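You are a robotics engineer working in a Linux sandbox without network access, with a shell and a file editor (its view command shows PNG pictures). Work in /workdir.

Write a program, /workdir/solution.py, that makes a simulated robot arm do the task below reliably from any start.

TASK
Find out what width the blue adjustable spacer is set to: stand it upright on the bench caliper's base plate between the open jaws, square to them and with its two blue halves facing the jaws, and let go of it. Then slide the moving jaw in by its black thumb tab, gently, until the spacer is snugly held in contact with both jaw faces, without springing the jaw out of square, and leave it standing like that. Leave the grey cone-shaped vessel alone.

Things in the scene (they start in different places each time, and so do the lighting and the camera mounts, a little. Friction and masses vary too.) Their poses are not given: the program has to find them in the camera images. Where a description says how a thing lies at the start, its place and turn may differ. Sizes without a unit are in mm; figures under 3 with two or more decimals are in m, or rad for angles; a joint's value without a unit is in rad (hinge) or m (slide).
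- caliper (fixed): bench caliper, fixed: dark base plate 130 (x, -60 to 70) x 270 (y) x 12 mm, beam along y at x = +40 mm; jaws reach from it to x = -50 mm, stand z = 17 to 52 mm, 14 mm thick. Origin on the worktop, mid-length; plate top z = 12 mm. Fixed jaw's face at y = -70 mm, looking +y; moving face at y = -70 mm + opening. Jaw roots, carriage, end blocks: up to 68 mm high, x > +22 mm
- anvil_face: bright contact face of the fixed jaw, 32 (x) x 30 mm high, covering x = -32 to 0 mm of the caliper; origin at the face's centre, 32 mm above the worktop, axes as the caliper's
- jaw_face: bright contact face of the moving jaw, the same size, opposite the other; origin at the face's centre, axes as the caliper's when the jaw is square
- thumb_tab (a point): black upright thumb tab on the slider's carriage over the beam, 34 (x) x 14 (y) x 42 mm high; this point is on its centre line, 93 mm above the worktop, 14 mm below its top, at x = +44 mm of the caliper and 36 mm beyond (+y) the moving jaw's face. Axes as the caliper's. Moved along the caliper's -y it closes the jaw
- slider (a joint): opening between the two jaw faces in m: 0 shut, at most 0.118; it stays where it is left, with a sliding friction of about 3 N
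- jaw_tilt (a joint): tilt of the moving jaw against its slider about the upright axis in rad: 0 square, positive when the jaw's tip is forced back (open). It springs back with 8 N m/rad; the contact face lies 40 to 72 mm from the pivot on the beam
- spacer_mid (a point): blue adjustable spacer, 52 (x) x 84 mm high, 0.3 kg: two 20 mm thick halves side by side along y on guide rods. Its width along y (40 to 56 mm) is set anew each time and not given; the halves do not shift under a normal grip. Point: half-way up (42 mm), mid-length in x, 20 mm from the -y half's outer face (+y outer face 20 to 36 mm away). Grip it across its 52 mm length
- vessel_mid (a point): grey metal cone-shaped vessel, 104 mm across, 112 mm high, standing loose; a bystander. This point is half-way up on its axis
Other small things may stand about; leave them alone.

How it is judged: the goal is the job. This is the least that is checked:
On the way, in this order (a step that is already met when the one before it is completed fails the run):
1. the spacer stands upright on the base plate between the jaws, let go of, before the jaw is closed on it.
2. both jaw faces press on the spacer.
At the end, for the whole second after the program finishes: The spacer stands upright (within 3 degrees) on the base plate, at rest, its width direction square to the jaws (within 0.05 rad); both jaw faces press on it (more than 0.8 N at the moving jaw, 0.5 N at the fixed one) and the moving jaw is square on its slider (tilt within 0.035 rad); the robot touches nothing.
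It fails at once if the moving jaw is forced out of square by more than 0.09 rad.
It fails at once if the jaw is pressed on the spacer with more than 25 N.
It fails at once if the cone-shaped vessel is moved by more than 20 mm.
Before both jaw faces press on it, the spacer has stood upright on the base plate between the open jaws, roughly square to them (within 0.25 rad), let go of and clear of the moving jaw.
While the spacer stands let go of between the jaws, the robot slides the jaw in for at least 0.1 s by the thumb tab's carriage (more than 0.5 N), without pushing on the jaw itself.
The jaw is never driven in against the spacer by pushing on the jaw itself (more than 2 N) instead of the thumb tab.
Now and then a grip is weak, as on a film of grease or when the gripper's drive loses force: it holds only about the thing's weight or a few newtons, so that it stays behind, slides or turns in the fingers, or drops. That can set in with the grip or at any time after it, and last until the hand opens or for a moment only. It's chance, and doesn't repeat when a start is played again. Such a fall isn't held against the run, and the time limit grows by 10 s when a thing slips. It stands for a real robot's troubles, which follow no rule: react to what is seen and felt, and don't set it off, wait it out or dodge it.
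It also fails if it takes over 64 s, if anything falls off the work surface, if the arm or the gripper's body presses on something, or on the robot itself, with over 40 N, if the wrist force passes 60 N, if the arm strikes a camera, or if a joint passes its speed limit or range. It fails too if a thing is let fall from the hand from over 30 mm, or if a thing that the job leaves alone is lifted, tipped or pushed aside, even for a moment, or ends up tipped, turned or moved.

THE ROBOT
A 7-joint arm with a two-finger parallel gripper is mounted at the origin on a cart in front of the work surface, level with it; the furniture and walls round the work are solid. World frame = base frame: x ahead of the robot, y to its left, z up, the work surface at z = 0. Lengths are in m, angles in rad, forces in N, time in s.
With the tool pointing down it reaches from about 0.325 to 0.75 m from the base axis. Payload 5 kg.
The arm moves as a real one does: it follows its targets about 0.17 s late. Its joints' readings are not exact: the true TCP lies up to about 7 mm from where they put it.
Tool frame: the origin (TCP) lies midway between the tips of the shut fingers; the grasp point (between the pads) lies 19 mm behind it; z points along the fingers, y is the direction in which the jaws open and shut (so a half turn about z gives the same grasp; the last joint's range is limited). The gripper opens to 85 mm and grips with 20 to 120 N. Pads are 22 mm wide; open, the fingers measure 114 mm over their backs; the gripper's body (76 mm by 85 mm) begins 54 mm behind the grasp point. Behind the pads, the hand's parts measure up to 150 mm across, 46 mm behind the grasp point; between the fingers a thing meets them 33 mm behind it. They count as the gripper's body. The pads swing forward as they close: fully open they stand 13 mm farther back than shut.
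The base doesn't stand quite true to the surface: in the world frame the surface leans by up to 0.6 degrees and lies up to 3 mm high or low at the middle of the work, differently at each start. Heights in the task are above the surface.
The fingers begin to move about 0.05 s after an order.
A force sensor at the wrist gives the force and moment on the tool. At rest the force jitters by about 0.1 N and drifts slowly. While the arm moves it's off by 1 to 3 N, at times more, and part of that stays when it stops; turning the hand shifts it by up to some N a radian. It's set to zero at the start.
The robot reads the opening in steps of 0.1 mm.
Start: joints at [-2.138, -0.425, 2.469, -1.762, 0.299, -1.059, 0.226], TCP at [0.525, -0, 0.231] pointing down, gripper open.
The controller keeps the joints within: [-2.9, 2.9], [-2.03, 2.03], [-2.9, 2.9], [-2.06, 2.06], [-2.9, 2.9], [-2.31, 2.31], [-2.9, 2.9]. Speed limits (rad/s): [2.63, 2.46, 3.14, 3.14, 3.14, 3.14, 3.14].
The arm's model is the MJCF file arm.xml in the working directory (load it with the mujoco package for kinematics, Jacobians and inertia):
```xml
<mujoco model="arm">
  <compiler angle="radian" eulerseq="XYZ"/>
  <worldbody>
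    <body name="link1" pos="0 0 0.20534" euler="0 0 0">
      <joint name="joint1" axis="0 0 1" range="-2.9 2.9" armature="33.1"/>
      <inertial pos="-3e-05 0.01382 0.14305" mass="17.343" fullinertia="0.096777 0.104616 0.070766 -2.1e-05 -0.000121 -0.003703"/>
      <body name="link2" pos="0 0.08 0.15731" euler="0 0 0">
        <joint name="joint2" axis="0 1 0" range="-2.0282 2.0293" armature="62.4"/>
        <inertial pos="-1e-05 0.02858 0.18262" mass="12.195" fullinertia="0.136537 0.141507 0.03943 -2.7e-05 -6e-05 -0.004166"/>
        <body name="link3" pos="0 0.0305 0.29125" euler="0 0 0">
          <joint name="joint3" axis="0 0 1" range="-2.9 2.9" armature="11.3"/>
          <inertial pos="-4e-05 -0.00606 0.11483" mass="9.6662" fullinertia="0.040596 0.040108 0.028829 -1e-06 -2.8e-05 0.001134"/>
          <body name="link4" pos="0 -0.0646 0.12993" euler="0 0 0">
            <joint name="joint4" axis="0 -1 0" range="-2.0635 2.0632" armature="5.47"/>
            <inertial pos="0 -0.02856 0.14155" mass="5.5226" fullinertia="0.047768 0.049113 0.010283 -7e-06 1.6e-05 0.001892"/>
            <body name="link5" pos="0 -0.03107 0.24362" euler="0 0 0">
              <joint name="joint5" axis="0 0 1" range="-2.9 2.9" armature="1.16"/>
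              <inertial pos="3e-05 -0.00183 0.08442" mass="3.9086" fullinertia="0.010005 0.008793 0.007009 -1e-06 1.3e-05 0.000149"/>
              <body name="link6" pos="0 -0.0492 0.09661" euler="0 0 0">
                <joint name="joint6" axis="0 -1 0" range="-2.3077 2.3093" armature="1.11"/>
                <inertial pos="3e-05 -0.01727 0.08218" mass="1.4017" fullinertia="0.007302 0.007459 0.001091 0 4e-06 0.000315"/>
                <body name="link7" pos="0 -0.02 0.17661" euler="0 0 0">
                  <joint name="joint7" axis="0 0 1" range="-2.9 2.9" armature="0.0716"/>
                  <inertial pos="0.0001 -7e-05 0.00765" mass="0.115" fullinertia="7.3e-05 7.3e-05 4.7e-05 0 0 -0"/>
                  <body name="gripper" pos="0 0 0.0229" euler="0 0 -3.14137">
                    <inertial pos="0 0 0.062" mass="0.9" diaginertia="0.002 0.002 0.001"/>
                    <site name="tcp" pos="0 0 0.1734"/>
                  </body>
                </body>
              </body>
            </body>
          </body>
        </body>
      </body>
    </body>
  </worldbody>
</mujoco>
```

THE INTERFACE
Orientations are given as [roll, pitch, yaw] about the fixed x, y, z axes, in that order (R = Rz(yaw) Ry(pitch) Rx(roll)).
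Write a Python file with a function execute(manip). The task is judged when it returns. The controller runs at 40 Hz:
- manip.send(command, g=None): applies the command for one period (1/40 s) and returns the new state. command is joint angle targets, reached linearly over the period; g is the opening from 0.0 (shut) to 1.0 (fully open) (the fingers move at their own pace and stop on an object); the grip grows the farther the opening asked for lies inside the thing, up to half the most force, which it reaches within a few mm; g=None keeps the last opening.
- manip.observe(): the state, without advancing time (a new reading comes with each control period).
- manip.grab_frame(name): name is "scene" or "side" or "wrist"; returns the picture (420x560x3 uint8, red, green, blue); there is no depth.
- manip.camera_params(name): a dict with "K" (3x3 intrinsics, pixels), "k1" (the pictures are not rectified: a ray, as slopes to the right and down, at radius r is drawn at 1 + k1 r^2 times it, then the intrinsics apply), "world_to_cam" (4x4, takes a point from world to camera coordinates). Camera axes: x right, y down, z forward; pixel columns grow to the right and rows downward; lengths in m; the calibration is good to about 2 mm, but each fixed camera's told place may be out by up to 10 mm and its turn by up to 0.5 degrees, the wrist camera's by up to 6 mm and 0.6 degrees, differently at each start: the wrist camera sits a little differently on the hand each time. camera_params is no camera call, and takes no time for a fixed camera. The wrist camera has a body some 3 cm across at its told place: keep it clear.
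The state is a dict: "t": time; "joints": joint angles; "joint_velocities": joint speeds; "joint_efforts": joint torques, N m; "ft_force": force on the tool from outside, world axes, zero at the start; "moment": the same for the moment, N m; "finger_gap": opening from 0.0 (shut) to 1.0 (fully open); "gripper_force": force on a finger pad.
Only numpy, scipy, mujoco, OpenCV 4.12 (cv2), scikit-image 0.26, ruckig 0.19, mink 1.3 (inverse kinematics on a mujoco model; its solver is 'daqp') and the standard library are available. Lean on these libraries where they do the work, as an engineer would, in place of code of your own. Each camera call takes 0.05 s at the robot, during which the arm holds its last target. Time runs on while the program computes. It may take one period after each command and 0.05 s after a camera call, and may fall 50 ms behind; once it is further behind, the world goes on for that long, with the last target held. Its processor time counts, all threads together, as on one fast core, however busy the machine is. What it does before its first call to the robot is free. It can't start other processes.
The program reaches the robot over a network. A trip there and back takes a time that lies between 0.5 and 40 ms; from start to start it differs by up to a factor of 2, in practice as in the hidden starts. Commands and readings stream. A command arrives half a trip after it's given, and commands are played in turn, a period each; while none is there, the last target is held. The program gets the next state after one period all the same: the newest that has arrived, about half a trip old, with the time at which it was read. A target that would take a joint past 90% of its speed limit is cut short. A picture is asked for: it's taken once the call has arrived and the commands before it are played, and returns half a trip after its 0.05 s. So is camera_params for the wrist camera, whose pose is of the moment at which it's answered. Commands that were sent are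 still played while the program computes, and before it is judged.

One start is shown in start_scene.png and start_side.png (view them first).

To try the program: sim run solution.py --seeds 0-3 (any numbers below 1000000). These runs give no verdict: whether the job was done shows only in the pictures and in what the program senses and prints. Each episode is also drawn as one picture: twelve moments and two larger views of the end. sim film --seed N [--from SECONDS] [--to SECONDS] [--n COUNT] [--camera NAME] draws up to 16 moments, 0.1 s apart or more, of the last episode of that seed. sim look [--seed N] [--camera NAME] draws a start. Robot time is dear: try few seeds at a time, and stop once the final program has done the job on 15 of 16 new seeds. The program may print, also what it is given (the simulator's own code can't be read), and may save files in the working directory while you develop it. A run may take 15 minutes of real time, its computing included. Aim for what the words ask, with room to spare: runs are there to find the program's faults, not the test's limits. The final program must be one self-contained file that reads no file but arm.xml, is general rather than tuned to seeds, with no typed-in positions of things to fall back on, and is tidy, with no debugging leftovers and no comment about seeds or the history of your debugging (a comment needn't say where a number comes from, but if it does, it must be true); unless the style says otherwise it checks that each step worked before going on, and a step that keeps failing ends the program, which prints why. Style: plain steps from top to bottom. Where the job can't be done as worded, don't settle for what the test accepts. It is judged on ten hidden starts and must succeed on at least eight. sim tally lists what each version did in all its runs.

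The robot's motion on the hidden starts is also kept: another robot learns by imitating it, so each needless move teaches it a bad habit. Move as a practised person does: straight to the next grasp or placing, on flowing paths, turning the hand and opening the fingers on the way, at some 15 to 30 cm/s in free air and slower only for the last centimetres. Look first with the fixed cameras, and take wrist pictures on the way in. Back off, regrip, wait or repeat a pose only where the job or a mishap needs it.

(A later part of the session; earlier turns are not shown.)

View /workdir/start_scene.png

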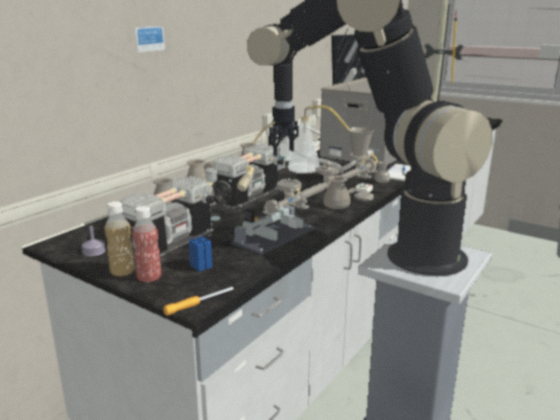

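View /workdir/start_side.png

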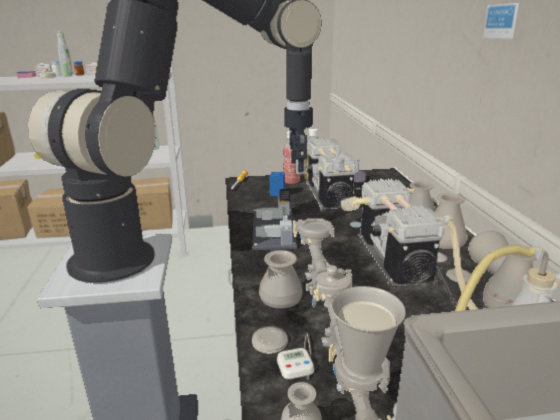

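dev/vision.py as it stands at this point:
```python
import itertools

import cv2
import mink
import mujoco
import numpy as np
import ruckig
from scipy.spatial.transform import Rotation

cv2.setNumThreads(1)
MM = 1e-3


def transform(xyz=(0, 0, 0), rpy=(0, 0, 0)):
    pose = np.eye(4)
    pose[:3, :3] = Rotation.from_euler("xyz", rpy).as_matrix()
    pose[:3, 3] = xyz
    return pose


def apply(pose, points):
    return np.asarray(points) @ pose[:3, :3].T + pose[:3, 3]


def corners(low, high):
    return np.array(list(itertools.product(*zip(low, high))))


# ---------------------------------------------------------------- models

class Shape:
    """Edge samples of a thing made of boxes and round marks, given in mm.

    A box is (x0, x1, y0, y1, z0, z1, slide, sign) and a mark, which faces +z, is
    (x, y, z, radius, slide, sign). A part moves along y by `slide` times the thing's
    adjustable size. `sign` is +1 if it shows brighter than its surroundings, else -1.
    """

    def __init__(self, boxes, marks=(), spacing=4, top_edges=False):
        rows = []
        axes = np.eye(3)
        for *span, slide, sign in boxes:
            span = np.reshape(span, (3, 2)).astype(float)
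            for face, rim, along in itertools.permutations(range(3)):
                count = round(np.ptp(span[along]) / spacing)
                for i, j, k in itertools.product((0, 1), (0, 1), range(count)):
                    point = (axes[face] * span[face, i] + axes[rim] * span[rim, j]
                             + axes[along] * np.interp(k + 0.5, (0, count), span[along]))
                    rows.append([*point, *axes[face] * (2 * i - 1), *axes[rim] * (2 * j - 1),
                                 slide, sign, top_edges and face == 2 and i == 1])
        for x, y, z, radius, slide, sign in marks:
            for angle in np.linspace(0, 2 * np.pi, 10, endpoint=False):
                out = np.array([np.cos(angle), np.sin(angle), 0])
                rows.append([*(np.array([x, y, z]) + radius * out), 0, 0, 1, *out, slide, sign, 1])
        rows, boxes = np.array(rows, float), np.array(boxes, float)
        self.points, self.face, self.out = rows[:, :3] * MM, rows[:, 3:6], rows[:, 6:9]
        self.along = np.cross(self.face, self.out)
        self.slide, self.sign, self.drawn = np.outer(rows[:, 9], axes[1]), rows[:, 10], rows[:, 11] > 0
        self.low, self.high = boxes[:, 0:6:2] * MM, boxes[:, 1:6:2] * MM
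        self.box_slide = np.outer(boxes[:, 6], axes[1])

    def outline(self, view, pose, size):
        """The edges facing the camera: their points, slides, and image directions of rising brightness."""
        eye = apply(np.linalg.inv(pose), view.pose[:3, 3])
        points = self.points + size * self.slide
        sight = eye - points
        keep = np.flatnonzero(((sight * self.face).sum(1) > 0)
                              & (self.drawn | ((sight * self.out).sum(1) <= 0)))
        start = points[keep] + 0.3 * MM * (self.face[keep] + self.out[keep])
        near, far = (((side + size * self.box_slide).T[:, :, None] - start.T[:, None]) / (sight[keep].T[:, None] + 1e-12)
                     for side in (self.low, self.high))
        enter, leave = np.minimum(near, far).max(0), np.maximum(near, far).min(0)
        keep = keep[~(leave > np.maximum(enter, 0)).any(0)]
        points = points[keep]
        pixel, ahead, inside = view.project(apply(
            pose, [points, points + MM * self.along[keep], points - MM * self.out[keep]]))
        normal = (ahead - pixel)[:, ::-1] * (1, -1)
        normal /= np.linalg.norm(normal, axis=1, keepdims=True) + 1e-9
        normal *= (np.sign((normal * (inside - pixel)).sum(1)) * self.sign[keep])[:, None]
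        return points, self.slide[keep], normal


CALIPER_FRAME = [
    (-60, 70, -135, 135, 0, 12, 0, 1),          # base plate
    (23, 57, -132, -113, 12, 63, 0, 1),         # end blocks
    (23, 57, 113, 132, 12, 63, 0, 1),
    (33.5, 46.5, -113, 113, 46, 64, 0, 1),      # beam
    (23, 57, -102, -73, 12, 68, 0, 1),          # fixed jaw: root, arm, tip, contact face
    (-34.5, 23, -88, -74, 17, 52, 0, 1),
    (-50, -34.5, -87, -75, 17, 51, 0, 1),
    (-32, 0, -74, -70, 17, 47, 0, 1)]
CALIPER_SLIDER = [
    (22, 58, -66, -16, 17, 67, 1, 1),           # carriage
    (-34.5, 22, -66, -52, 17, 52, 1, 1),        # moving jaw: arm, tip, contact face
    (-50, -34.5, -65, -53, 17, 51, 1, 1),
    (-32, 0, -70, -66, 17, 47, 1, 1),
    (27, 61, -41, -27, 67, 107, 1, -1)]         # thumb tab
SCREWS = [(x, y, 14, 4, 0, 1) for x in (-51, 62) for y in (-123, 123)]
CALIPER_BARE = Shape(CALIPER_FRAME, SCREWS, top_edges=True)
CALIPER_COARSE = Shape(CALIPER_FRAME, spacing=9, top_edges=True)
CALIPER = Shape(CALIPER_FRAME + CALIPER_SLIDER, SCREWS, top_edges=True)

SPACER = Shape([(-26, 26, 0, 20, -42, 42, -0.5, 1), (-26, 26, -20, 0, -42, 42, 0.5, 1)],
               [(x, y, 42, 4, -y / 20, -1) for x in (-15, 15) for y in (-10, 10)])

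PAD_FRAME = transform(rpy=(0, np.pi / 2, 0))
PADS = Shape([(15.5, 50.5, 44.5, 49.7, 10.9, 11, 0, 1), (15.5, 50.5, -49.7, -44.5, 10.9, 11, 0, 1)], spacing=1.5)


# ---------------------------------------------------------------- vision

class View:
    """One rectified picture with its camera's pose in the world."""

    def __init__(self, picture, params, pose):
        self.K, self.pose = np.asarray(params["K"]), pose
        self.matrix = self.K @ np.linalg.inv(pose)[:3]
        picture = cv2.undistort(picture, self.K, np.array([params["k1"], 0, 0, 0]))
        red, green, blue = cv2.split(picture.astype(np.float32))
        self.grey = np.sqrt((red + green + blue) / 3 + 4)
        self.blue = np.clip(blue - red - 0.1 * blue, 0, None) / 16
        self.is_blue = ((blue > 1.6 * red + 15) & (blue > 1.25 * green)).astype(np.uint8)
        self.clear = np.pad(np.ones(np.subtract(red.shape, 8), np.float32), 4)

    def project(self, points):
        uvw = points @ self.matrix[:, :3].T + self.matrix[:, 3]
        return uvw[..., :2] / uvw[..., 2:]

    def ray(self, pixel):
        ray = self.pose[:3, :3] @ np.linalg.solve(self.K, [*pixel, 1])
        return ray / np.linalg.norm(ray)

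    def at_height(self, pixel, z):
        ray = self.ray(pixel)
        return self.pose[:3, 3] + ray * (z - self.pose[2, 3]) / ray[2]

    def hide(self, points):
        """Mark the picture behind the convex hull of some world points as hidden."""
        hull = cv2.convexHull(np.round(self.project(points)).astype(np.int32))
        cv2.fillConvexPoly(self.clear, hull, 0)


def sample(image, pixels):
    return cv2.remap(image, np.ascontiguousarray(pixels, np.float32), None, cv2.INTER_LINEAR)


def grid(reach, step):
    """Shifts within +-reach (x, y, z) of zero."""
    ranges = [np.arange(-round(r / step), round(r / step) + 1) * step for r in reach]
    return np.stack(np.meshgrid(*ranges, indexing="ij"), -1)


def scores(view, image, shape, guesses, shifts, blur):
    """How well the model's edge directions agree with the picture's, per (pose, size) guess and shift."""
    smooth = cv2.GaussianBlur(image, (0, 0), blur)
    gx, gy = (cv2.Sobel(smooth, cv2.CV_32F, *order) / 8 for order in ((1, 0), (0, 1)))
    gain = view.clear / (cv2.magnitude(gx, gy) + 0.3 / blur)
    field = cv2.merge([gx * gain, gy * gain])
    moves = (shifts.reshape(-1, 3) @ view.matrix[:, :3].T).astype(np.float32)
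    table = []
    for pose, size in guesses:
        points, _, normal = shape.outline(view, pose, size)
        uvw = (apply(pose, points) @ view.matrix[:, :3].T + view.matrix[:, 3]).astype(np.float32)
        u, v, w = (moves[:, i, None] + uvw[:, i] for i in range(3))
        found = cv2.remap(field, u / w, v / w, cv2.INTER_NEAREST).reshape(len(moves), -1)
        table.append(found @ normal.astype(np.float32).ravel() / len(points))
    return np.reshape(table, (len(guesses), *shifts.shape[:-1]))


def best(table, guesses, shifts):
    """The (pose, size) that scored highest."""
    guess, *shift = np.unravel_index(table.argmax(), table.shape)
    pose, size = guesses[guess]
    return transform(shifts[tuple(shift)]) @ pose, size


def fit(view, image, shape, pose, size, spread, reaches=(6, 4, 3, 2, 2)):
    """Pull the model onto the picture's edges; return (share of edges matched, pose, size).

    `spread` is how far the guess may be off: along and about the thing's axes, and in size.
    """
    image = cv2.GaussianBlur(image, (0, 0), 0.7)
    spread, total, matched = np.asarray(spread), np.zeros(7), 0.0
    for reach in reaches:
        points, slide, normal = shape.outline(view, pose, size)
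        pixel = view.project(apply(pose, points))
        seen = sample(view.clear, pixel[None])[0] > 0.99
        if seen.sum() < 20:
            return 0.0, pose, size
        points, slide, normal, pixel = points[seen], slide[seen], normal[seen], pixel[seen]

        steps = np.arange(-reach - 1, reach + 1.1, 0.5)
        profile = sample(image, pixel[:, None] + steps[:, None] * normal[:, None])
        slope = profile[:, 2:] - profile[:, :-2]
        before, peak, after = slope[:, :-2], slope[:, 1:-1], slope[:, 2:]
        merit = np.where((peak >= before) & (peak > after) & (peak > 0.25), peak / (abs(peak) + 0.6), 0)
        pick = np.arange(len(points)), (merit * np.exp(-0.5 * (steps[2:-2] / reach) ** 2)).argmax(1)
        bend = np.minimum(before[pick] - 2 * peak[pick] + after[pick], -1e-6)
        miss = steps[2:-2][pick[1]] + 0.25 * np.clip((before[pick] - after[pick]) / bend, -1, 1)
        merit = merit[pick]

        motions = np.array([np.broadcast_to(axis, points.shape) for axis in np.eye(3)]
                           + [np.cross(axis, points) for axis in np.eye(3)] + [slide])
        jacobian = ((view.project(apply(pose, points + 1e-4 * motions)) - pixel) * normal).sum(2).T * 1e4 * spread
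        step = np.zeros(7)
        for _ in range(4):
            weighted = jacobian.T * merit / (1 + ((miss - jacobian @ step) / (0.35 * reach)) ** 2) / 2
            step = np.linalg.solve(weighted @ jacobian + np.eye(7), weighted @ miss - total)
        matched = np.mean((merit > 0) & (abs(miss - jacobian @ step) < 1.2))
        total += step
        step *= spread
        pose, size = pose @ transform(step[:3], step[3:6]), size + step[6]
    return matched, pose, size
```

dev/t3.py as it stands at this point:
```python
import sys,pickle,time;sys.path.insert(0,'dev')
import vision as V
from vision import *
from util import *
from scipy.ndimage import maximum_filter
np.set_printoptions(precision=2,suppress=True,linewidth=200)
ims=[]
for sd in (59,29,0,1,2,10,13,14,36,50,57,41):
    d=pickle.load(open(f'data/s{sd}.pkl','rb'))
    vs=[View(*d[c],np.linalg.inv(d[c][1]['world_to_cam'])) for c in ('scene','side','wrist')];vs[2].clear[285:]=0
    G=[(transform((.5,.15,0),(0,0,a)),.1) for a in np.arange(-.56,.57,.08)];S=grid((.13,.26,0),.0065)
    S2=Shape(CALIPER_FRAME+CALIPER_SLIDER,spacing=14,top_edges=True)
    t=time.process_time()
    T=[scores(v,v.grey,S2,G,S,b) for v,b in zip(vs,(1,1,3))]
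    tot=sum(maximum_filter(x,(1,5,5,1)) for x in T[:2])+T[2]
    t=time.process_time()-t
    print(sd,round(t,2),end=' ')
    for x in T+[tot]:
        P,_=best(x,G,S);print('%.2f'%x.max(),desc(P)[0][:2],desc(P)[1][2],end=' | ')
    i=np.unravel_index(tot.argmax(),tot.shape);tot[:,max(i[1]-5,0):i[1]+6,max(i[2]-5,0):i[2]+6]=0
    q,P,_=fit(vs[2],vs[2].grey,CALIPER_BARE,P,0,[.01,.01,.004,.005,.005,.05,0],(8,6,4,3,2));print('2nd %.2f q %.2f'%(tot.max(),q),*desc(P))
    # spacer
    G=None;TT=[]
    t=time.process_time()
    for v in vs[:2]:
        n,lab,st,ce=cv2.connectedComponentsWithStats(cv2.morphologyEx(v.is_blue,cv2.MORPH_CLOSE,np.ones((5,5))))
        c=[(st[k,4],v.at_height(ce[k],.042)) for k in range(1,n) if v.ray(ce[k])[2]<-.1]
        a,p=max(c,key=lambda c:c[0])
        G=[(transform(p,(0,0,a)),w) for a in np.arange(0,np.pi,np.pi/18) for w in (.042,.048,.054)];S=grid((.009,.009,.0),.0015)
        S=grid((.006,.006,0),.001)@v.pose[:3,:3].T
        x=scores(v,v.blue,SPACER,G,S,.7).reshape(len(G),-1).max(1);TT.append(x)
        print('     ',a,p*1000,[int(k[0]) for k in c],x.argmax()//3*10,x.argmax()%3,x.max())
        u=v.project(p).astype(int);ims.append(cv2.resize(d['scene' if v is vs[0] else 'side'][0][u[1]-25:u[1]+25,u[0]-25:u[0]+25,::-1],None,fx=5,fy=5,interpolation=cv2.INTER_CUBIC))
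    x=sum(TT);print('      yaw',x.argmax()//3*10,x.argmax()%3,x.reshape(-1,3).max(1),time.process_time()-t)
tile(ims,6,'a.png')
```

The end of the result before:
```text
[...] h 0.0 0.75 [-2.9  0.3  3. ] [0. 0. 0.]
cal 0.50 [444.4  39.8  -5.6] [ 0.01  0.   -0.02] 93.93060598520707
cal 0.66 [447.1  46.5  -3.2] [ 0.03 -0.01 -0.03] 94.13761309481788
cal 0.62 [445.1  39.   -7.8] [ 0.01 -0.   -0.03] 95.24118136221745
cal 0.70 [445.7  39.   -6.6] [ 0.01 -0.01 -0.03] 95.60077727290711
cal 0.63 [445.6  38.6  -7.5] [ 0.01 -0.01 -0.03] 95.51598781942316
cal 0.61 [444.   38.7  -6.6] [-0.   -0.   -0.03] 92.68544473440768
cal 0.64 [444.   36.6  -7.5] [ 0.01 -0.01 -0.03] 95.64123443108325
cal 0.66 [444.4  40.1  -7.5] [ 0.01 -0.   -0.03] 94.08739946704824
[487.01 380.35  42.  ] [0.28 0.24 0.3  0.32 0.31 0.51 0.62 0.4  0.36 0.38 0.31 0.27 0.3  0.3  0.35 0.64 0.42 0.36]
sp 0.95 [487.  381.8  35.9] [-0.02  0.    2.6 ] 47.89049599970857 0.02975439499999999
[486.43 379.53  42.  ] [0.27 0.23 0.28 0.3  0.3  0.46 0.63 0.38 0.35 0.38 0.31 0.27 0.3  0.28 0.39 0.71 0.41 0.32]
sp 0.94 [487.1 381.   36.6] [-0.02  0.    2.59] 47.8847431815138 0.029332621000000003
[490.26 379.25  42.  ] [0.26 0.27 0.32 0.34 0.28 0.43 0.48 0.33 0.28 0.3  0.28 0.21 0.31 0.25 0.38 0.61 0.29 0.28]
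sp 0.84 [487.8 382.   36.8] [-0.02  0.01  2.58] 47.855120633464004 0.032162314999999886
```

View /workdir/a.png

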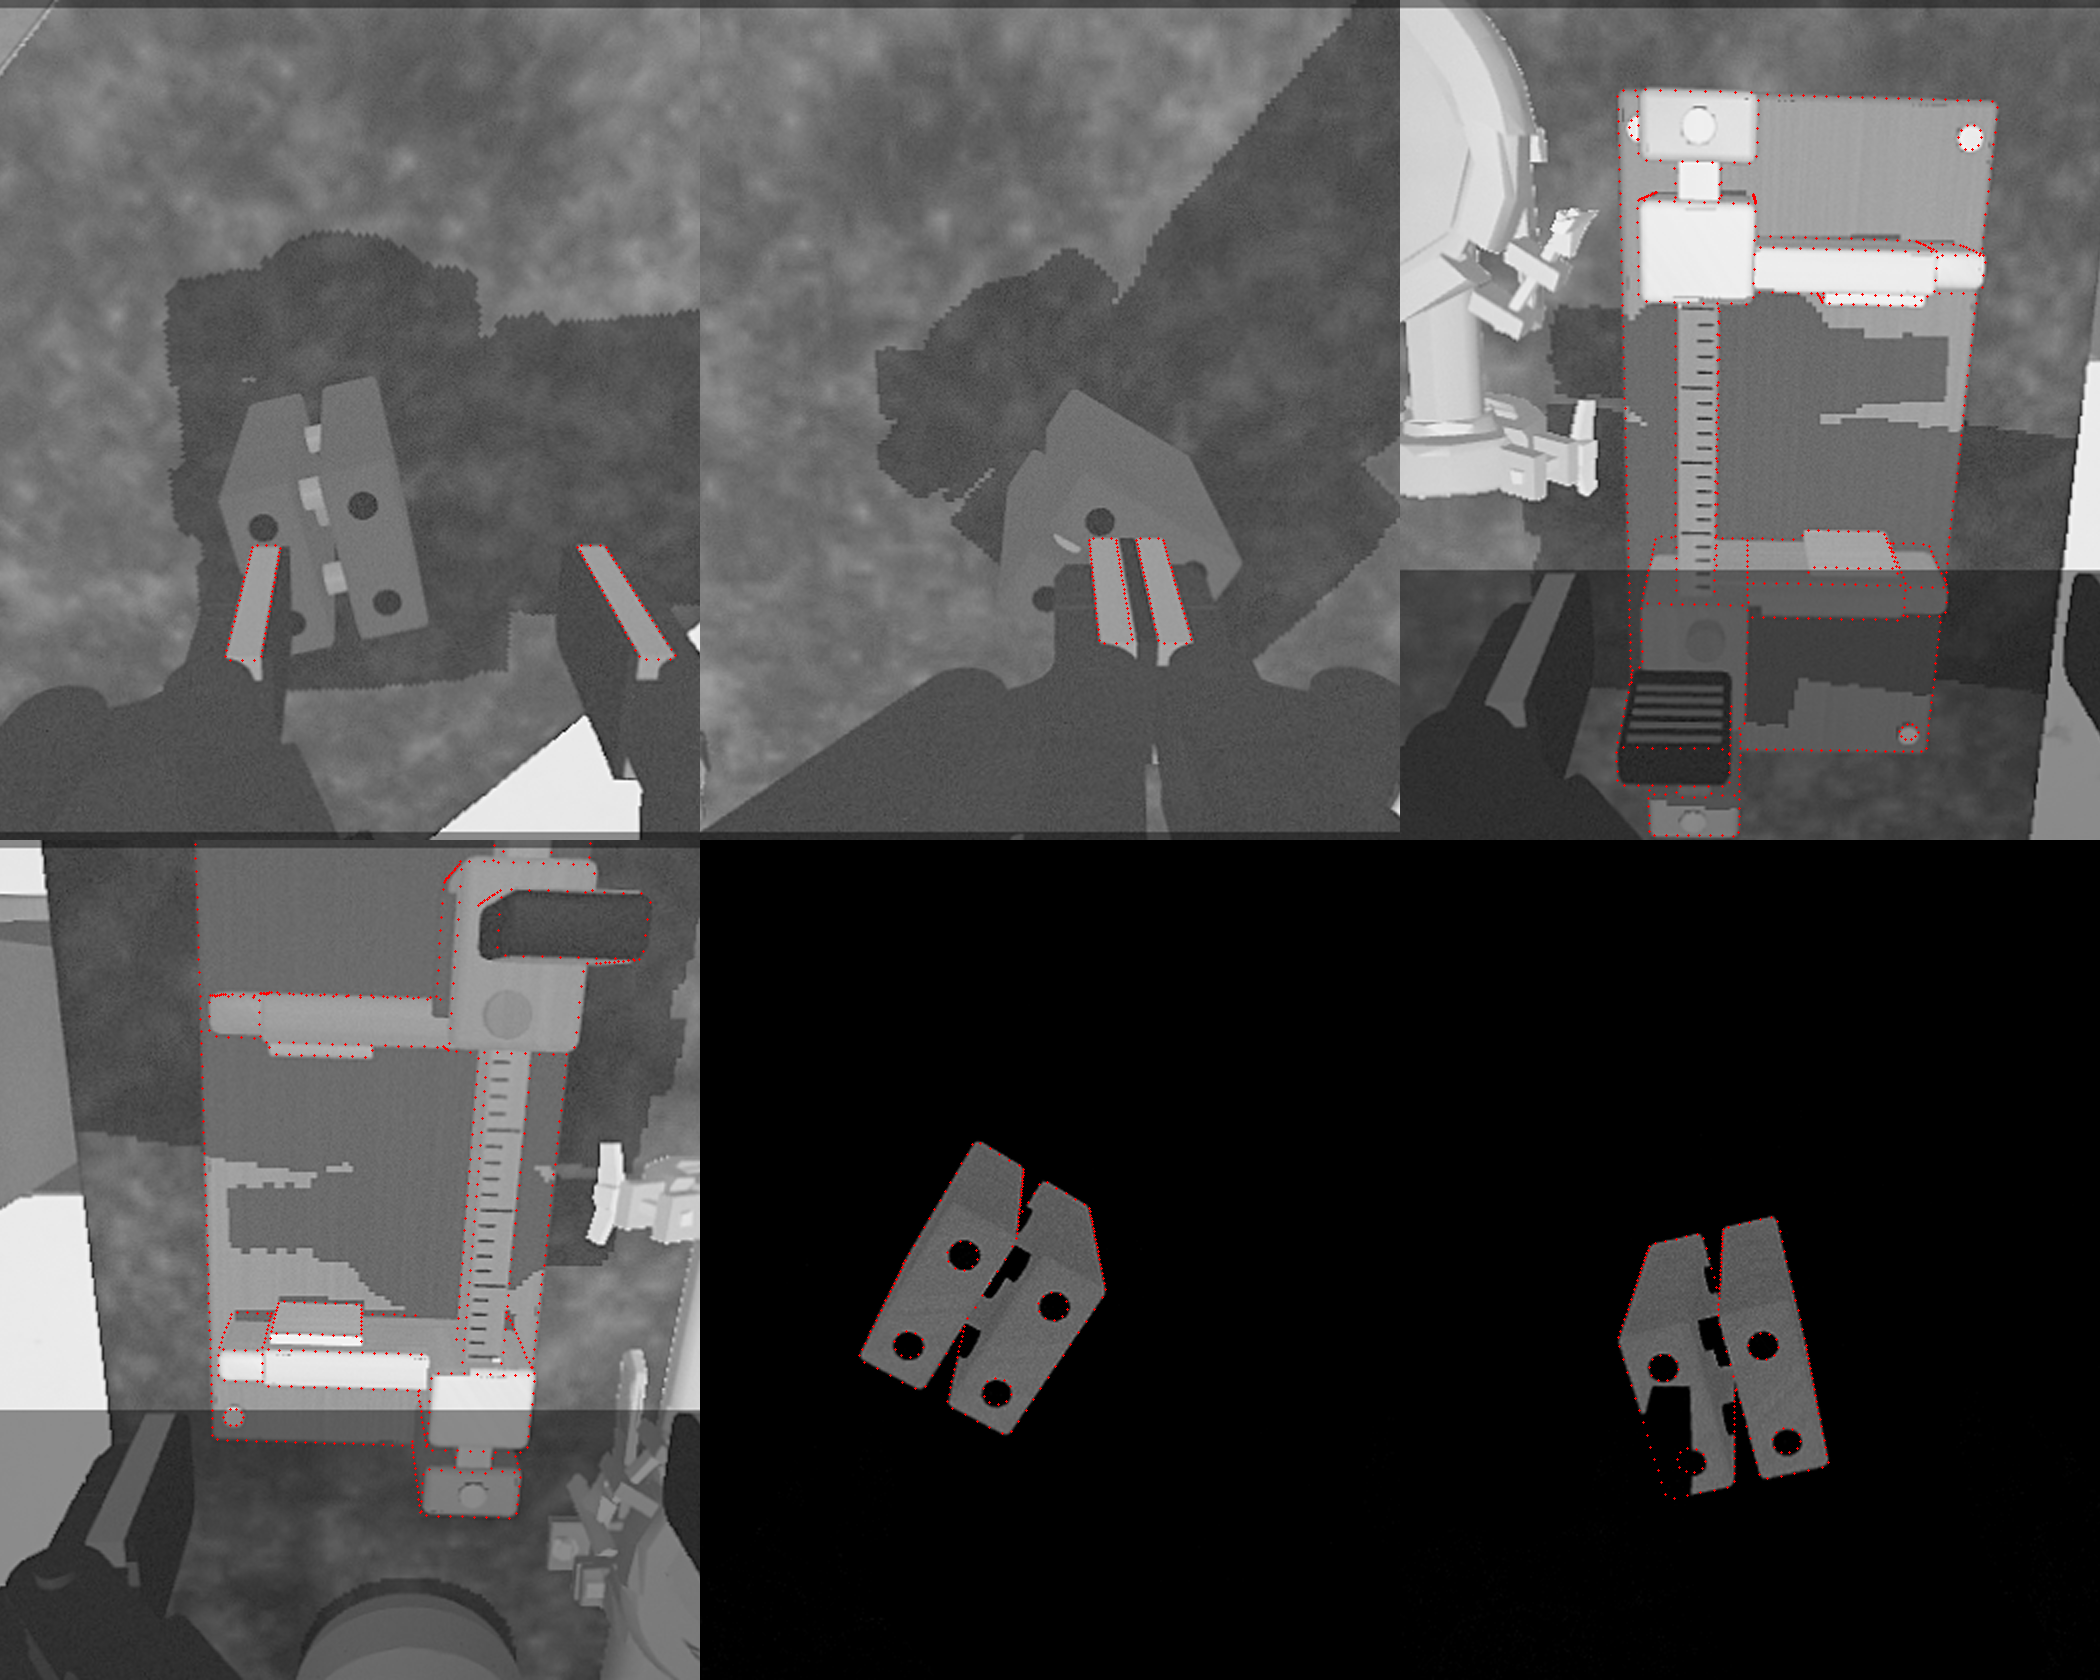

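```bash
cd /workdir; python - <<'E'
v=open('dev/vision.py').read()
v=v.replace('''CALIPER_BARE = Shape(CALIPER_FRAME, SCREWS, top_edges=True)
CALIPER_COARSE = Shape(CALIPER_FRAME, spacing=9, top_edges=True)
CALIPER = Shape(CALIPER_FRAME + CALIPER_SLIDER, SCREWS, top_edges=True)
''','''CALIPER = Shape(CALIPER_FRAME + CALIPER_SLIDER, SCREWS, top_edges=True)
CALIPER_COARSE = Shape(CALIPER_FRAME + CALIPER_SLIDER, spacing=14, top_edges=True)
''').replace("from scipy.spatial","from scipy.ndimage import maximum_filter\nfrom scipy.spatial")
v+='''

# ---------------------------------------------------------------- arm

MODEL = mujoco.MjModel.from_xml_path("arm.xml")
PERIOD = 1 / 40
FULL_GAP = 85 * MM
FREE_SPEED = 0.27
TURN_RADIUS = 0.15      # a turn of one radian is paced like a move of this length
ELBOW_FORWARD = np.array([0.25, 0.6, -0.25, -1.7, 0.2, -0.9, 0.0])
BUMP = 12.0             # N, an unexpected contact
DOWN = transform(rpy=(np.pi, 0, 0))


class Mishap(Exception):
    """A step did not work, but can be tried again."""


class GiveUp(Exception):
    """The job cannot go on."""


def hand_pose(target):
    """A target is x, y, z, roll, pitch, yaw, with all angles zero for the hand pointing down."""
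    return transform(target[:3], target[3:]) @ DOWN


def hand_target(pose, near_yaw):
    roll, pitch, yaw = Rotation.from_matrix((pose @ DOWN)[:3, :3]).as_euler("xyz")
    return np.array([*pose[:3, 3], roll, pitch, near_yaw + wrap(yaw - near_yaw)])


def progress(length, speed, acceleration=1.0):
    """Jerk-limited progress from 0 to 1 along a leg, one value per period."""
    length = max(length, 1e-5)
    leg, path = ruckig.InputParameter(1), ruckig.Trajectory(1)
    leg.current_position, leg.target_position = [0.0], [length]
    leg.max_velocity, leg.max_acceleration, leg.max_jerk = [speed], [acceleration], [5 * acceleration]
    ruckig.Ruckig(1).calculate(leg, path)
    times = np.arange(PERIOD, path.duration + PERIOD, PERIOD)
    return np.array([path.at_time(min(t, path.duration))[0][0] for t in times]) / length


class Arm:
    """Streams straight, blended hand moves to the robot and takes its pictures."""

    def __init__(self, manip):
        self.manip, self.state = manip, manip.observe()
        self.data = mujoco.MjData(MODEL)
        self.ik = mink.Configuration(MODEL, np.array(self.state["joints"]))
        self.hand_task = mink.FrameTask("tcp", "site", position_cost=1, orientation_cost=0.3)
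        self.posture_task = mink.PostureTask(MODEL, cost=[1e-5, 1e-5, 3e-3, 1e-5, 1e-5, 1e-5, 1e-5], gain=0.1)
        self.posture_task.set_target(ELBOW_FORWARD)
        self.target = hand_target(self.pose(), 0)
        self.plan = np.empty((0, 6))
        self.gap_order = FULL_GAP
        self.forces = [np.array(self.state["ft_force"])]
        self.camera = manip.camera_params("wrist")
        self.mount = np.linalg.inv(self.camera["world_to_cam"] @ self.pose())

    def pose(self, joints=None):
        self.data.qpos[:] = self.state["joints"] if joints is None else joints
        mujoco.mj_kinematics(MODEL, self.data)
        pose = np.eye(4)
        pose[:3, :3], pose[:3, 3] = self.data.site_xmat[0].reshape(3, 3), self.data.site_xpos[0]
        return pose

    @property
    def goal(self):
        return (self.plan[-1] if len(self.plan) else self.target).copy()

    @property
    def gap(self):
        return self.state["finger_gap"] * FULL_GAP

    def force(self, periods=3):
        return np.mean(self.forces[-periods:], axis=0)

    def solve(self, ik, target, tasks, rounds=2):
        tasks[0].set_target(mink.SE3.from_matrix(hand_pose(target)))
        for _ in range(rounds):
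            ik.integrate_inplace(mink.solve_ik(ik, tasks, PERIOD, "daqp", damping=1e-9), PERIOD)
        return ik.q

    def send(self, joints):
        self.state = self.manip.send(joints, self.gap_order / FULL_GAP)
        self.forces.append(np.array(self.state["ft_force"]))

    def tick(self):
        if len(self.plan):
            self.target, self.plan = self.plan[0], self.plan[1:]
        self.send(self.solve(self.ik, self.target, [self.hand_task, self.posture_task]))

    def wait(self, done, limit):
        for _ in range(round(limit / PERIOD)):
            if done():
                return True
            self.tick()
        return done()

    def move(self, goal, speed=FREE_SPEED, blend=0.0, until=None):
        """Add a straight leg and play it to within `blend` of its end, where the next may join in.

        Returns True if `until` ended the leg early; the hand then stays where it is.
        """
        start = self.goal
        delta = goal - start
        length = max(np.linalg.norm(delta[:3]), TURN_RADIUS * np.linalg.norm(delta[3:]))
        share = progress(length, speed)
        count = max(len(share), len(self.plan))
        share = np.pad(share, (0, count - len(share)), constant_values=1)
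        self.plan = np.vstack([self.plan, np.tile(start, (count - len(self.plan), 1))]) + np.outer(share, delta)
        for left in length * (1 - share):
            self.tick()
            if until is not None and until():
                self.stop()
                return True
            if left < blend:
                break
        return False

    def stop(self):
        self.plan = self.plan[:0]
        self.target = hand_target(self.pose(), self.target[5])

    def swing(self, goal):
        """The first move: the hand goes straight to the goal while the arm turns elbow-forward.

        In its start posture the elbow cannot fold far enough for the near part of the bench.
        """
        bearing = np.arctan2(goal[1], goal[0])
        final = mink.Configuration(MODEL, ELBOW_FORWARD + [bearing, 0, 0, 0, 0, 0, bearing - goal[5]])
        first, last = self.ik.q, self.solve(final, goal, [self.hand_task, self.posture_task], rounds=40)
        tip = mink.FrameTask("tcp", "site", position_cost=100, orientation_cost=0)
        posture = mink.PostureTask(MODEL, cost=1)
        for share in progress(abs(last - first).max(), speed=1.9, acceleration=4.0):
            posture.set_target(first + share * (last - first))
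            target = self.target + share * (goal - self.target)
            target[2] += 0.05 * np.sin(np.pi * share)
            self.send(self.solve(self.ik, target, [tip, posture]))
        self.target = goal

    def fixed_view(self, name):
        params = self.manip.camera_params(name)
        return View(self.manip.grab_frame(name), params, np.linalg.inv(params["world_to_cam"]))

    def wrist_view(self):
        """A wrist picture once the arm is nearly still, with the fingers masked; also the hand's pose."""
        self.wait(lambda: not len(self.plan) and abs(self.state["joint_velocities"]).max() < 0.06, 1.5)
        before = self.state["joints"]
        picture = self.manip.grab_frame("wrist")
        self.state = self.manip.observe()
        hand = self.pose((before + self.state["joints"]) / 2)
        view = View(picture, self.camera, hand @ self.mount)
        half, tip = self.gap / 2, -pad_setback(self.gap)
        for side in (-1, 1):
            for wide, inner, outer, front in ((13, -1, 10, 2), (15, 3, 22, -6), (22, -6, 50, -42)):
                view.hide(apply(hand, corners((-wide * MM, side * (half + inner * MM), -0.09),
                                              (wide * MM, side * (half + outer * MM), tip + front * MM))))
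        return view, hand

    def calibrate_camera(self):
        """Correct the wrist camera's told mount from where it sees the open finger pads; return the view."""
        picture = self.manip.grab_frame("wrist")
        view = View(picture, self.camera, self.mount)
        guesses, shifts = [(PAD_FRAME, 0)], grid((8 * MM, 7 * MM, 9 * MM), MM)
        pads, _ = best(scores(view, view.grey, PADS, guesses, shifts, 1.5), guesses, shifts)
        matched, pads, _ = fit(view, view.grey, PADS, pads, 0, [5 * MM] * 3 + [0.004] * 3 + [0])
        if matched < 0.5:
            raise GiveUp("the wrist camera does not see the finger pads")
        self.mount = PAD_FRAME @ np.linalg.inv(pads) @ self.mount


def pad_setback(gap):
    """How far the finger tips stand behind the TCP."""
    return 13 * MM * (gap / FULL_GAP) ** 2


def wrap(angle):
    return (angle + np.pi) % (2 * np.pi) - np.pi


def yaw_of(pose):
    return np.arctan2(pose[1, 0], pose[0, 0])


def lean_of(pose):
    return np.arccos(np.clip(pose[2, 2], -1, 1))


# ---------------------------------------------------------------- finding things

LENGTH, HEIGHT = 52 * MM, 84 * MM
WIDTHS = (42 * MM, 48 * MM, 54 * MM)
USUAL_OPENING = 0.1
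BENCH_CENTRE, BENCH_REACH = (0.5, 0.13, 0), (0.14, 0.28, 0)


def find_caliper(fixed_views, wrist_view):
    """Search the bench with all three cameras; the fixed ones count with some slack in place."""
    guesses = [(transform(BENCH_CENTRE, (0, 0, yaw)), USUAL_OPENING) for yaw in np.linspace(-0.56, 0.56, 15)]
    shifts = grid(BENCH_REACH, 6.5 * MM)
    table = scores(wrist_view, wrist_view.grey, CALIPER_COARSE, guesses, shifts, 3)
    for view in fixed_views:
        table += maximum_filter(scores(view, view.grey, CALIPER_COARSE, guesses, shifts, 1), (1, 5, 5, 1))
    if table.max() < 0.5:
        raise GiveUp("the caliper is not in sight")
    return best(table, guesses, shifts)[0]


def refine_caliper(view, caliper, opening):
    """The caliper's pose and opening from a close wrist picture."""
    guesses = [(caliper @ transform(rpy=(0, 0, turn)), opening) for turn in np.linspace(-0.12, 0.12, 7)]
    shifts = grid((21 * MM, 21 * MM, 6 * MM), 3 * MM)
    caliper, _ = best(scores(view, view.grey, CALIPER_COARSE, guesses, shifts, 2.5), guesses, shifts)
    guesses, shifts = [(caliper, size) for size in np.arange(36, 119, 2) * MM], grid((0, 0, 0), 1)
    _, opening = best(scores(view, view.grey, CALIPER_COARSE, guesses, shifts, 2), guesses, shifts)
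    matched, caliper, opening = fit(view, view.grey, CALIPER, caliper, opening,
                                    [5 * MM] * 3 + [0.004, 0.004, 0.04, 3 * MM])
    if matched < 0.3:
        raise Mishap("the wrist camera does not make out the caliper")
    return caliper, opening


def blue_patch(view):
    """Area and centre pixel of the largest blue patch that lies over the bench, or None."""
    mask = cv2.morphologyEx(view.is_blue, cv2.MORPH_CLOSE, np.ones((9, 9), np.uint8))
    _, _, stats, centres = cv2.connectedComponentsWithStats(mask)
    patches = [(area, tuple(centre)) for area, centre in zip(stats[1:, cv2.CC_STAT_AREA], centres[1:])
               if area > 60 and view.ray(centre)[2] < 0
               and 0.25 < np.linalg.norm(view.at_height(centre, HEIGHT / 2)) < 0.85]
    return max(patches, default=None)


def spot_spacer(fixed_views):
    """Rough place and turn of the standing spacer, from the fixed cameras."""
    yaws = np.linspace(0, np.pi, 18, endpoint=False)
    normal, moment = np.diag([0, 0, 4.0]), np.array([0, 0, 2 * HEIGHT])
    agreement = np.zeros(len(yaws))
    seen = [(view, patch[1]) for view in fixed_views if (patch := blue_patch(view))]
    if not seen:
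        raise GiveUp("the spacer is not in sight")
    for view, centre in seen:
        across = np.eye(3) - np.outer(view.ray(centre), view.ray(centre))
        normal, moment = normal + across, moment + across @ view.pose[:3, 3]
        place = view.at_height(centre, HEIGHT / 2)
        guesses = [(transform(place, (0, 0, yaw)), width) for yaw in yaws for width in WIDTHS]
        shifts = grid((6 * MM, 6 * MM, 0), MM) @ view.pose[:3, :3].T
        agreement += scores(view, view.blue, SPACER, guesses, shifts, 0.7).reshape(len(yaws), -1).max(1)
    return transform(np.linalg.solve(normal, moment), (0, 0, yaws[agreement.argmax()]))


def measure_spacer(view):
    """Pose and width of the spacer, from a wrist picture taken above it."""
    patch = blue_patch(view)
    if patch is None:
        raise Mishap("the wrist camera does not see the spacer")
    place = view.at_height(patch[1], 0.05) - (0, 0, 8 * MM)
    guesses = [(transform(place, (0, 0, yaw)), width)
               for yaw in np.linspace(0, np.pi, 18, endpoint=False) for width in WIDTHS]
    shifts = grid((15 * MM, 15 * MM, 0), 3 * MM)
    table = scores(view, view.blue, SPACER, guesses, shifts, 3)
    fits = []
    for i in np.argsort(table.reshape(len(guesses), -1).max(1))[-4:]:
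        fits.append(fit(view, view.blue, SPACER, *best(table[i:i + 1], guesses[i:i + 1], shifts),
                        [10 * MM] * 3 + [0.01, 0.01, 0.1, 5 * MM], (10, 8, 6, 4, 3, 2)))
    matched, spacer, width = max(fits, key=lambda result: result[0])
    if matched < 0.65:
        raise Mishap("the wrist camera does not make out the spacer")
    return spacer, width


def track_spacer(view, spacer, width):
    """Pose of the spacer near where it should be; it may have slid or turned between the pads."""
    guesses = [(spacer @ transform(rpy=(tilt, 0, 0)), width) for tilt in np.linspace(-0.6, 0.6, 13)]
    shifts = (grid((0, 12 * MM, 21 * MM), 3 * MM) - (0, 0, 15 * MM)) @ spacer[:3, :3].T
    fits = [fit(view, view.blue, SPACER, start, width, [5 * MM] * 3 + [0.1, 0.02, 0.05, 0.3 * MM], (10, 8, 6, 4, 3, 2))
            for start in (spacer, best(scores(view, view.blue, SPACER, guesses, shifts, 4), guesses, shifts)[0])]
    matched, spacer, _ = max(fits, key=lambda result: result[0])
    if matched < 0.55:
        raise Mishap("the spacer is not where it should be")
    return spacer


def hide_spacer(view, spacer, width):
    half = np.array([LENGTH, width, HEIGHT]) / 2 + 1.5 * MM
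    view.hide(apply(spacer, corners(-half, half)))


# ---------------------------------------------------------------- the job

PLATE_TOP, ANVIL_Y, FACE_X = 12 * MM, -70 * MM, -16 * MM
TAB_X, TAB_BACK, TAB_TOP = 44 * MM, 43 * MM, 107 * MM
MAX_OPENING = 118 * MM
PAD_HALF_WIDTH = 11 * MM

LOOK_HEIGHT = 0.16          # TCP height for the picture of the spacer
GRIP_DEPTH = 35 * MM        # finger tips below the spacer's top
CARRY_HEIGHT = 0.122        # spacer's foot above the bench, clear of the tab and the vessel
HOVER_HEIGHT = 0.085        # spacer's foot above the bench, clear of the jaws and their roots
ANVIL_GAP = 4 * MM          # room left between the fixed jaw and the spacer when it is set down
READY_GAP, SQUEEZE_GAP = 72 * MM, 42 * MM
SNUG = 5.0                  # N on the tab, beyond what slides the free jaw
TRIES = 4


def over_caliper(caliper, x, y, z):
    """Hand target in the caliper's frame: fingers along the jaws, camera towards the fixed jaw."""
    return np.array([*apply(caliper, (x, y, z)), 0, 0, yaw_of(caliper) - np.pi / 2])


def over_spacer(arm, spacer, caliper, z):
    """Hand target with the fingers across the spacer's length, by the least turn in all."""
    x, y = spacer[:2, 3]
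    options = yaw_of(spacer) + np.pi / 2 + np.pi * np.arange(-3, 3)
    options = options[abs(np.arctan2(y, x) - options) < 2.6]
    turn = abs(options - arm.goal[5]) + abs(options - yaw_of(caliper) + np.pi / 2)
    return np.array([x, y, z, 0, 0, options[turn.argmin()]])


def raised(target, rise):
    return target + (0, 0, rise, 0, 0, 0)


def bumped(arm, limit=BUMP):
    """A test for a change in the wrist force from now on."""
    rest = arm.force(6)
    return lambda: np.linalg.norm(arm.force(2) - rest) > limit


def pick_up(arm, caliper):
    """From above the spacer: measure it and grip it. Returns its pose in the hand and its width."""
    spacer, width = measure_spacer(arm.wrist_view()[0])
    top = spacer[2, 3] + HEIGHT / 2
    grip = over_spacer(arm, spacer, caliper, top - GRIP_DEPTH - pad_setback(LENGTH))
    arm.gap_order = READY_GAP
    hit = bumped(arm)
    if arm.move(raised(grip, GRIP_DEPTH + 15 * MM), blend=15 * MM, until=hit) or arm.move(grip, 0.14, until=hit):
        raise Mishap("the hand met something on the way down to the spacer")
    arm.wait(lambda: arm.pose()[2, 3] < grip[2] + 3 * MM, 0.3)
    arm.gap_order = SQUEEZE_GAP
    if not arm.wait(lambda: arm.state["gripper_force"] > 25, 0.8) or abs(arm.gap - LENGTH) > 4 * MM:
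        raise Mishap("the grip on the spacer is weak or askew")
    arm.wait(lambda: False, 0.05)
    hand = arm.pose()
    spacer = transform(spacer[:3, 3], (0, 0, grip[5] + np.pi / 2))
    held = np.linalg.inv(hand) @ spacer
    held[1, 3] = 0
    return held, width


def carry(arm, caliper, held):
    """Lift the spacer over everything and bring it above the middle of the open jaws."""
    hang = held[2, 3] + HEIGHT / 2
    hover = over_caliper(caliper, FACE_X, ANVIL_Y + 40 * MM, HOVER_HEIGHT + hang)
    across = raised(hover, CARRY_HEIGHT - HOVER_HEIGHT)
    lift = arm.goal
    lift[2] = across[2]
    hit = bumped(arm)
    for goal, blend in ((lift, 35 * MM), (across, 35 * MM), (hover, 0)):
        if arm.move(goal, blend=blend, until=lambda: hit() or dropped(arm)):
            raise Mishap("the spacer slipped out of the hand" if dropped(arm) else "the spacer met something")


def dropped(arm):
    return arm.gap < LENGTH - 5 * MM


def set_down(arm, caliper, held, width):
    """Stand the spacer just clear of the fixed jaw and let go. Returns the caliper's refined pose."""
    view, hand = arm.wrist_view()
    spacer = track_spacer(view, hand @ held, width)
    hide_spacer(view, spacer, width)
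    caliper, _ = refine_caliper(view, caliper, USUAL_OPENING)
    held = np.linalg.inv(hand) @ spacer

    centre = apply(caliper, (FACE_X, ANVIL_Y + ANVIL_GAP + width / 2, PLATE_TOP + HEIGHT / 2))
    stand = hand_target(transform(centre, (0, 0, yaw_of(caliper))) @ np.linalg.inv(held), arm.goal[5])
    hit, rest = bumped(arm, 8), arm.force(4)[2]
    if (arm.move(raised(stand, 48 * MM), blend=15 * MM, until=hit)
            or arm.move(raised(stand, 4 * MM), 0.12, blend=1.5 * MM, until=hit)
            or dropped(arm)):
        raise Mishap("the spacer slipped or caught on the way down between the jaws")
    if not arm.move(raised(stand, -8 * MM), 0.012, until=lambda: arm.force(2)[2] > rest + 2.2):
        raise Mishap("the spacer did not meet the base plate")
    arm.gap_order = READY_GAP
    arm.wait(lambda: arm.gap > LENGTH + 10 * MM, 0.6)
    return caliper, arm.pose() @ held


def check_standing(view, caliper, spacer, width):
    """The spacer must stand upright and square on the plate, in front of the jaw faces."""
    spacer = track_spacer(view, spacer, width)
    relative = np.linalg.inv(caliper) @ spacer
    x, y, z = relative[:3, 3]
    if (lean_of(relative) > 0.07 or abs(wrap(2 * yaw_of(relative)) / 2) > 0.12 or abs(x - FACE_X) > 7 * MM
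            or not -3 * MM < y - width / 2 - ANVIL_Y < 15 * MM or abs(z - HEIGHT / 2 - PLATE_TOP) > 6 * MM):
        raise Mishap("the spacer does not stand square between the jaws")
    return spacer


def close_jaw(arm, caliper, width):
    """Push the thumb tab with the shut fingers until the force rises. Returns the opening reached."""
    def behind_tab(opening, z=TAB_TOP - 18 * MM):
        return over_caliper(caliper, TAB_X, ANVIL_Y + opening + TAB_BACK + PAD_HALF_WIDTH, z)

    start, above = MAX_OPENING + 6 * MM, TAB_TOP + 14 * MM
    hit = bumped(arm)
    lift = arm.goal
    lift[2] = behind_tab(start, above)[2]
    arm.move(lift, blend=12 * MM)
    arm.gap_order = 0
    if (arm.move(behind_tab(start, above), blend=10 * MM, until=hit)
            or arm.move(behind_tab(start), 0.15, blend=5 * MM, until=hit)):
        raise GiveUp("the fingers met something on the way to the thumb tab")

    inwards = -caliper[:3, 1]
    if arm.move(behind_tab(width + ANVIL_GAP + 6 * MM), 0.045, blend=MM, until=hit):
        raise GiveUp("the jaw jams well short of the spacer")
    sliding = np.median(np.array(arm.forces[-12:]) @ -inwards)

    def snug():
        return arm.force(2) @ -inwards > sliding + SNUG

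    if not (arm.move(behind_tab(width + 4 * MM), 0.012, blend=0.3 * MM, until=snug)
            or arm.move(behind_tab(width - 8 * MM), 0.004, until=snug)):
        raise GiveUp("the jaw never pressed on the spacer")
    reached = apply(np.linalg.inv(caliper), arm.pose()[:3, 3])[1] - ANVIL_Y - TAB_BACK - PAD_HALF_WIDTH
    arm.wait(lambda: False, 0.1)
    arm.move(behind_tab(reached + 8 * MM), 0.04, blend=2 * MM)
    arm.move(behind_tab(reached + 8 * MM, above + 10 * MM), blend=12 * MM)
    arm.move(over_caliper(caliper, 10 * MM, 10 * MM, LOOK_HEIGHT))
    return reached


def execute(manip):
    arm = Arm(manip)
    fixed_views = [arm.fixed_view(name) for name in ("scene", "side")]
    arm.calibrate_camera()
    caliper = find_caliper(fixed_views, arm.wrist_view()[0])
    spacer = spot_spacer(fixed_views)
    arm.swing(over_spacer(arm, spacer, caliper, LOOK_HEIGHT))
    held, width = pick_up(arm, caliper)
    carry(arm, caliper, held)
    caliper, spacer = set_down(arm, caliper, held, width)
    spacer = check_standing(arm.wrist_view()[0], caliper, spacer, width)
    reached = close_jaw(arm, caliper, width)
    view, _ = arm.wrist_view()
    spacer = check_standing(view, caliper, spacer, width)
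    hide_spacer(view, spacer, width)
    caliper, opening = refine_caliper(view, caliper, width)
    print(width, reached, opening)
'''
open('solution.py','w').write(v)
E
cat > dev/kt.py <<'E'
# offline kinematic check of the swing with an ideal arm
import sys;sys.path.insert(0,'.')
from solution import *
np.set_printoptions(precision=2,suppress=True,linewidth=200)
class M:
    def __init__(s): s.q=np.array([-2.138,-0.425,2.469,-1.762,0.299,-1.059,0.226]);s.L=[s.q]
    def observe(s): return dict(joints=s.q,ft_force=np.zeros(3),finger_gap=1,joint_velocities=np.zeros(7))
    def send(s,q,g): s.q=np.array(q);s.L.append(s.q);return s.observe()
    def camera_params(s,n): return dict(world_to_cam=np.eye(4))
lim=np.array([2.63,2.46,3.14,3.14,3.14,3.14,3.14])
for g in [(.37,-.12,.16,0,0,-2.3),(.37,-.3,.16,0,0,.7),(.47,-.14,.16,0,0,-.8),(.38,.42,.16,0,0,-1.75),(.56,.4,.16,0,0,1.2),(.45,.3,.16,0,0,-1.)]:
    m=M();a=Arm(m);a.swing(np.array(g));L=np.array(m.L);P=np.array([a.pose(q) for q in L])
    print(g,len(L)/40,'v',(abs(np.diff(L,axis=0))*40/lim).max(0),'tilt',np.degrees(np.arccos(-P[:,2,2]).max()).round(),'tcpv',np.linalg.norm(np.diff(P[:,:3,3],axis=0),axis=1).max()*40,L[-1],L[:,3].min())
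    n=len(L);a.move(raised(np.array(g),-.11));a.move(raised(np.array(g),.02));a.move(np.array([.4,.0,.18,0,0,-1.8]));a.move(np.array([.4,.0,.055,0,0,-1.8]));L=np.array(m.L)[n-1:]
    print('    ',(abs(np.diff(L,axis=0))*40/lim).max(0),L.min(0),L.max(0),(hand_target(a.pose(),-1.8)-a.goal)*1000)
E
OMP_NUM_THREADS=1 python dev/kt.py
```

```text
(0.37, -0.12, 0.16, 0, 0, -2.3) 2.15 v [1.64 1.19 1.8  0.28 0.3  0.2  0.4 ] tilt 14.0 tcpv 0.19215391745405544 [ 0.02  0.41 -0.25 -1.9   0.13 -0.85  2.  ] -2.063499999999506
     [0.25 0.24 0.   0.08 0.12 0.23 0.13] [ 0.01  0.37 -0.25 -1.97  0.12 -0.92  1.68] [ 0.33  0.66 -0.25 -1.84  0.29 -0.56  2.02] [ 0. -0. -0. -0.  0.  0.]
(0.37, -0.3, 0.16, 0, 0, 0.7) 2.15 v [1.2  1.4  1.41 0.3  0.52 0.3  0.36] tilt 20.0 tcpv 0.27084284013183474 [-0.4   0.58 -0.25 -1.62  0.17 -0.96 -1.41] -2.063499999615806
     [0.21 0.23 0.   0.11 0.11 0.23 0.75] [-0.41  0.39 -0.25 -1.93  0.12 -1.01 -1.49] [ 0.33  0.78 -0.25 -1.59  0.28 -0.59  1.82] [ 0. -0. -0. -0.  0.  0.]
(0.47, -0.14, 0.16, 0, 0, -0.8) 2.15 v [2.96 3.03 3.54 0.97 0.85 1.05 0.07] tilt nan tcpv 0.5930569785129206 [-0.02  0.61 -0.25 -1.57  0.17 -0.98  0.48] -2.063499999999991
     [0.23 0.23 0.   0.17 0.11 0.23 0.74] [-0.02  0.4  -0.25 -1.93  0.12 -1.03  0.41] [ 0.33  0.8  -0.25 -1.55  0.28 -0.59  1.82] [ 0. -0. -0. -0.  0.  0.]
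(0.38, 0.42, 0.16, 0, 0, -1.75) 2.4 v [1.59 2.01 1.65 0.46 0.47 0.65 0.44] tilt 26.0 tcpv 0.28848648553912015 [ 1.07  0.77 -0.25 -1.28  0.19 -1.12  2.55] -2.0634916223544146
     [0.25 0.23 0.   0.21 0.11 0.23 0.2 ] [ 0.31  0.4  -0.25 -1.93  0.12 -1.16  1.68] [ 1.07  0.92 -0.25 -1.26  0.28 -0.59  2.56] [ 0. -0. -0. -0.  0.  0.]
(0.56, 0.4, 0.16, 0, 0, 1.2) 2.25 v [3.02 4.28 2.83 0.56 1.03 0.67 0.22] tilt 41.0 tcpv 1.7789311645017878 [ 0.77  1.07 -0.25 -0.67  0.22 -1.42 -0.59] -1.9114005908646312
     [0.17 0.23 0.   0.36 0.11 0.23 0.48] [ 0.31  0.4  -0.25 -1.93  0.12 -1.47 -0.61] [ 0.78  1.18 -0.25 -0.63  0.28 -0.59  1.82] [ 0. -0. -0. -0.  0.  0.]
(0.45, 0.3, 0.16, 0, 0, -1.0) 2.275 v [2.15 2.31 2.04 0.64 0.9  0.98 0.27] tilt 25.0 tcpv 0.2903564974880149 [ 0.83  0.71 -0.25 -1.38  0.19 -1.07  1.55] -2.0634998066395167
     [0.22 0.23 0.   0.19 0.11 0.23 0.1 ] [ 0.31  0.4  -0.25 -1.93  0.12 -1.11  1.5 ] [ 0.83  0.88 -0.25 -1.36  0.28 -0.59  1.82] [ 0. -0. -0. -0.  0.  0.]
/workdir/dev/kt.py:13: RuntimeWarning: invalid value encountered in arccos
  print(g,len(L)/40,'v',(abs(np.diff(L,axis=0))*40/lim).max(0),'tilt',np.degrees(np.arccos(-P[:,2,2]).max()).round(),'tcpv',np.linalg.norm(np.diff(P[:,:3,3],axis=0),axis=1).max()*40,L[-1],L[:,3].min())
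```

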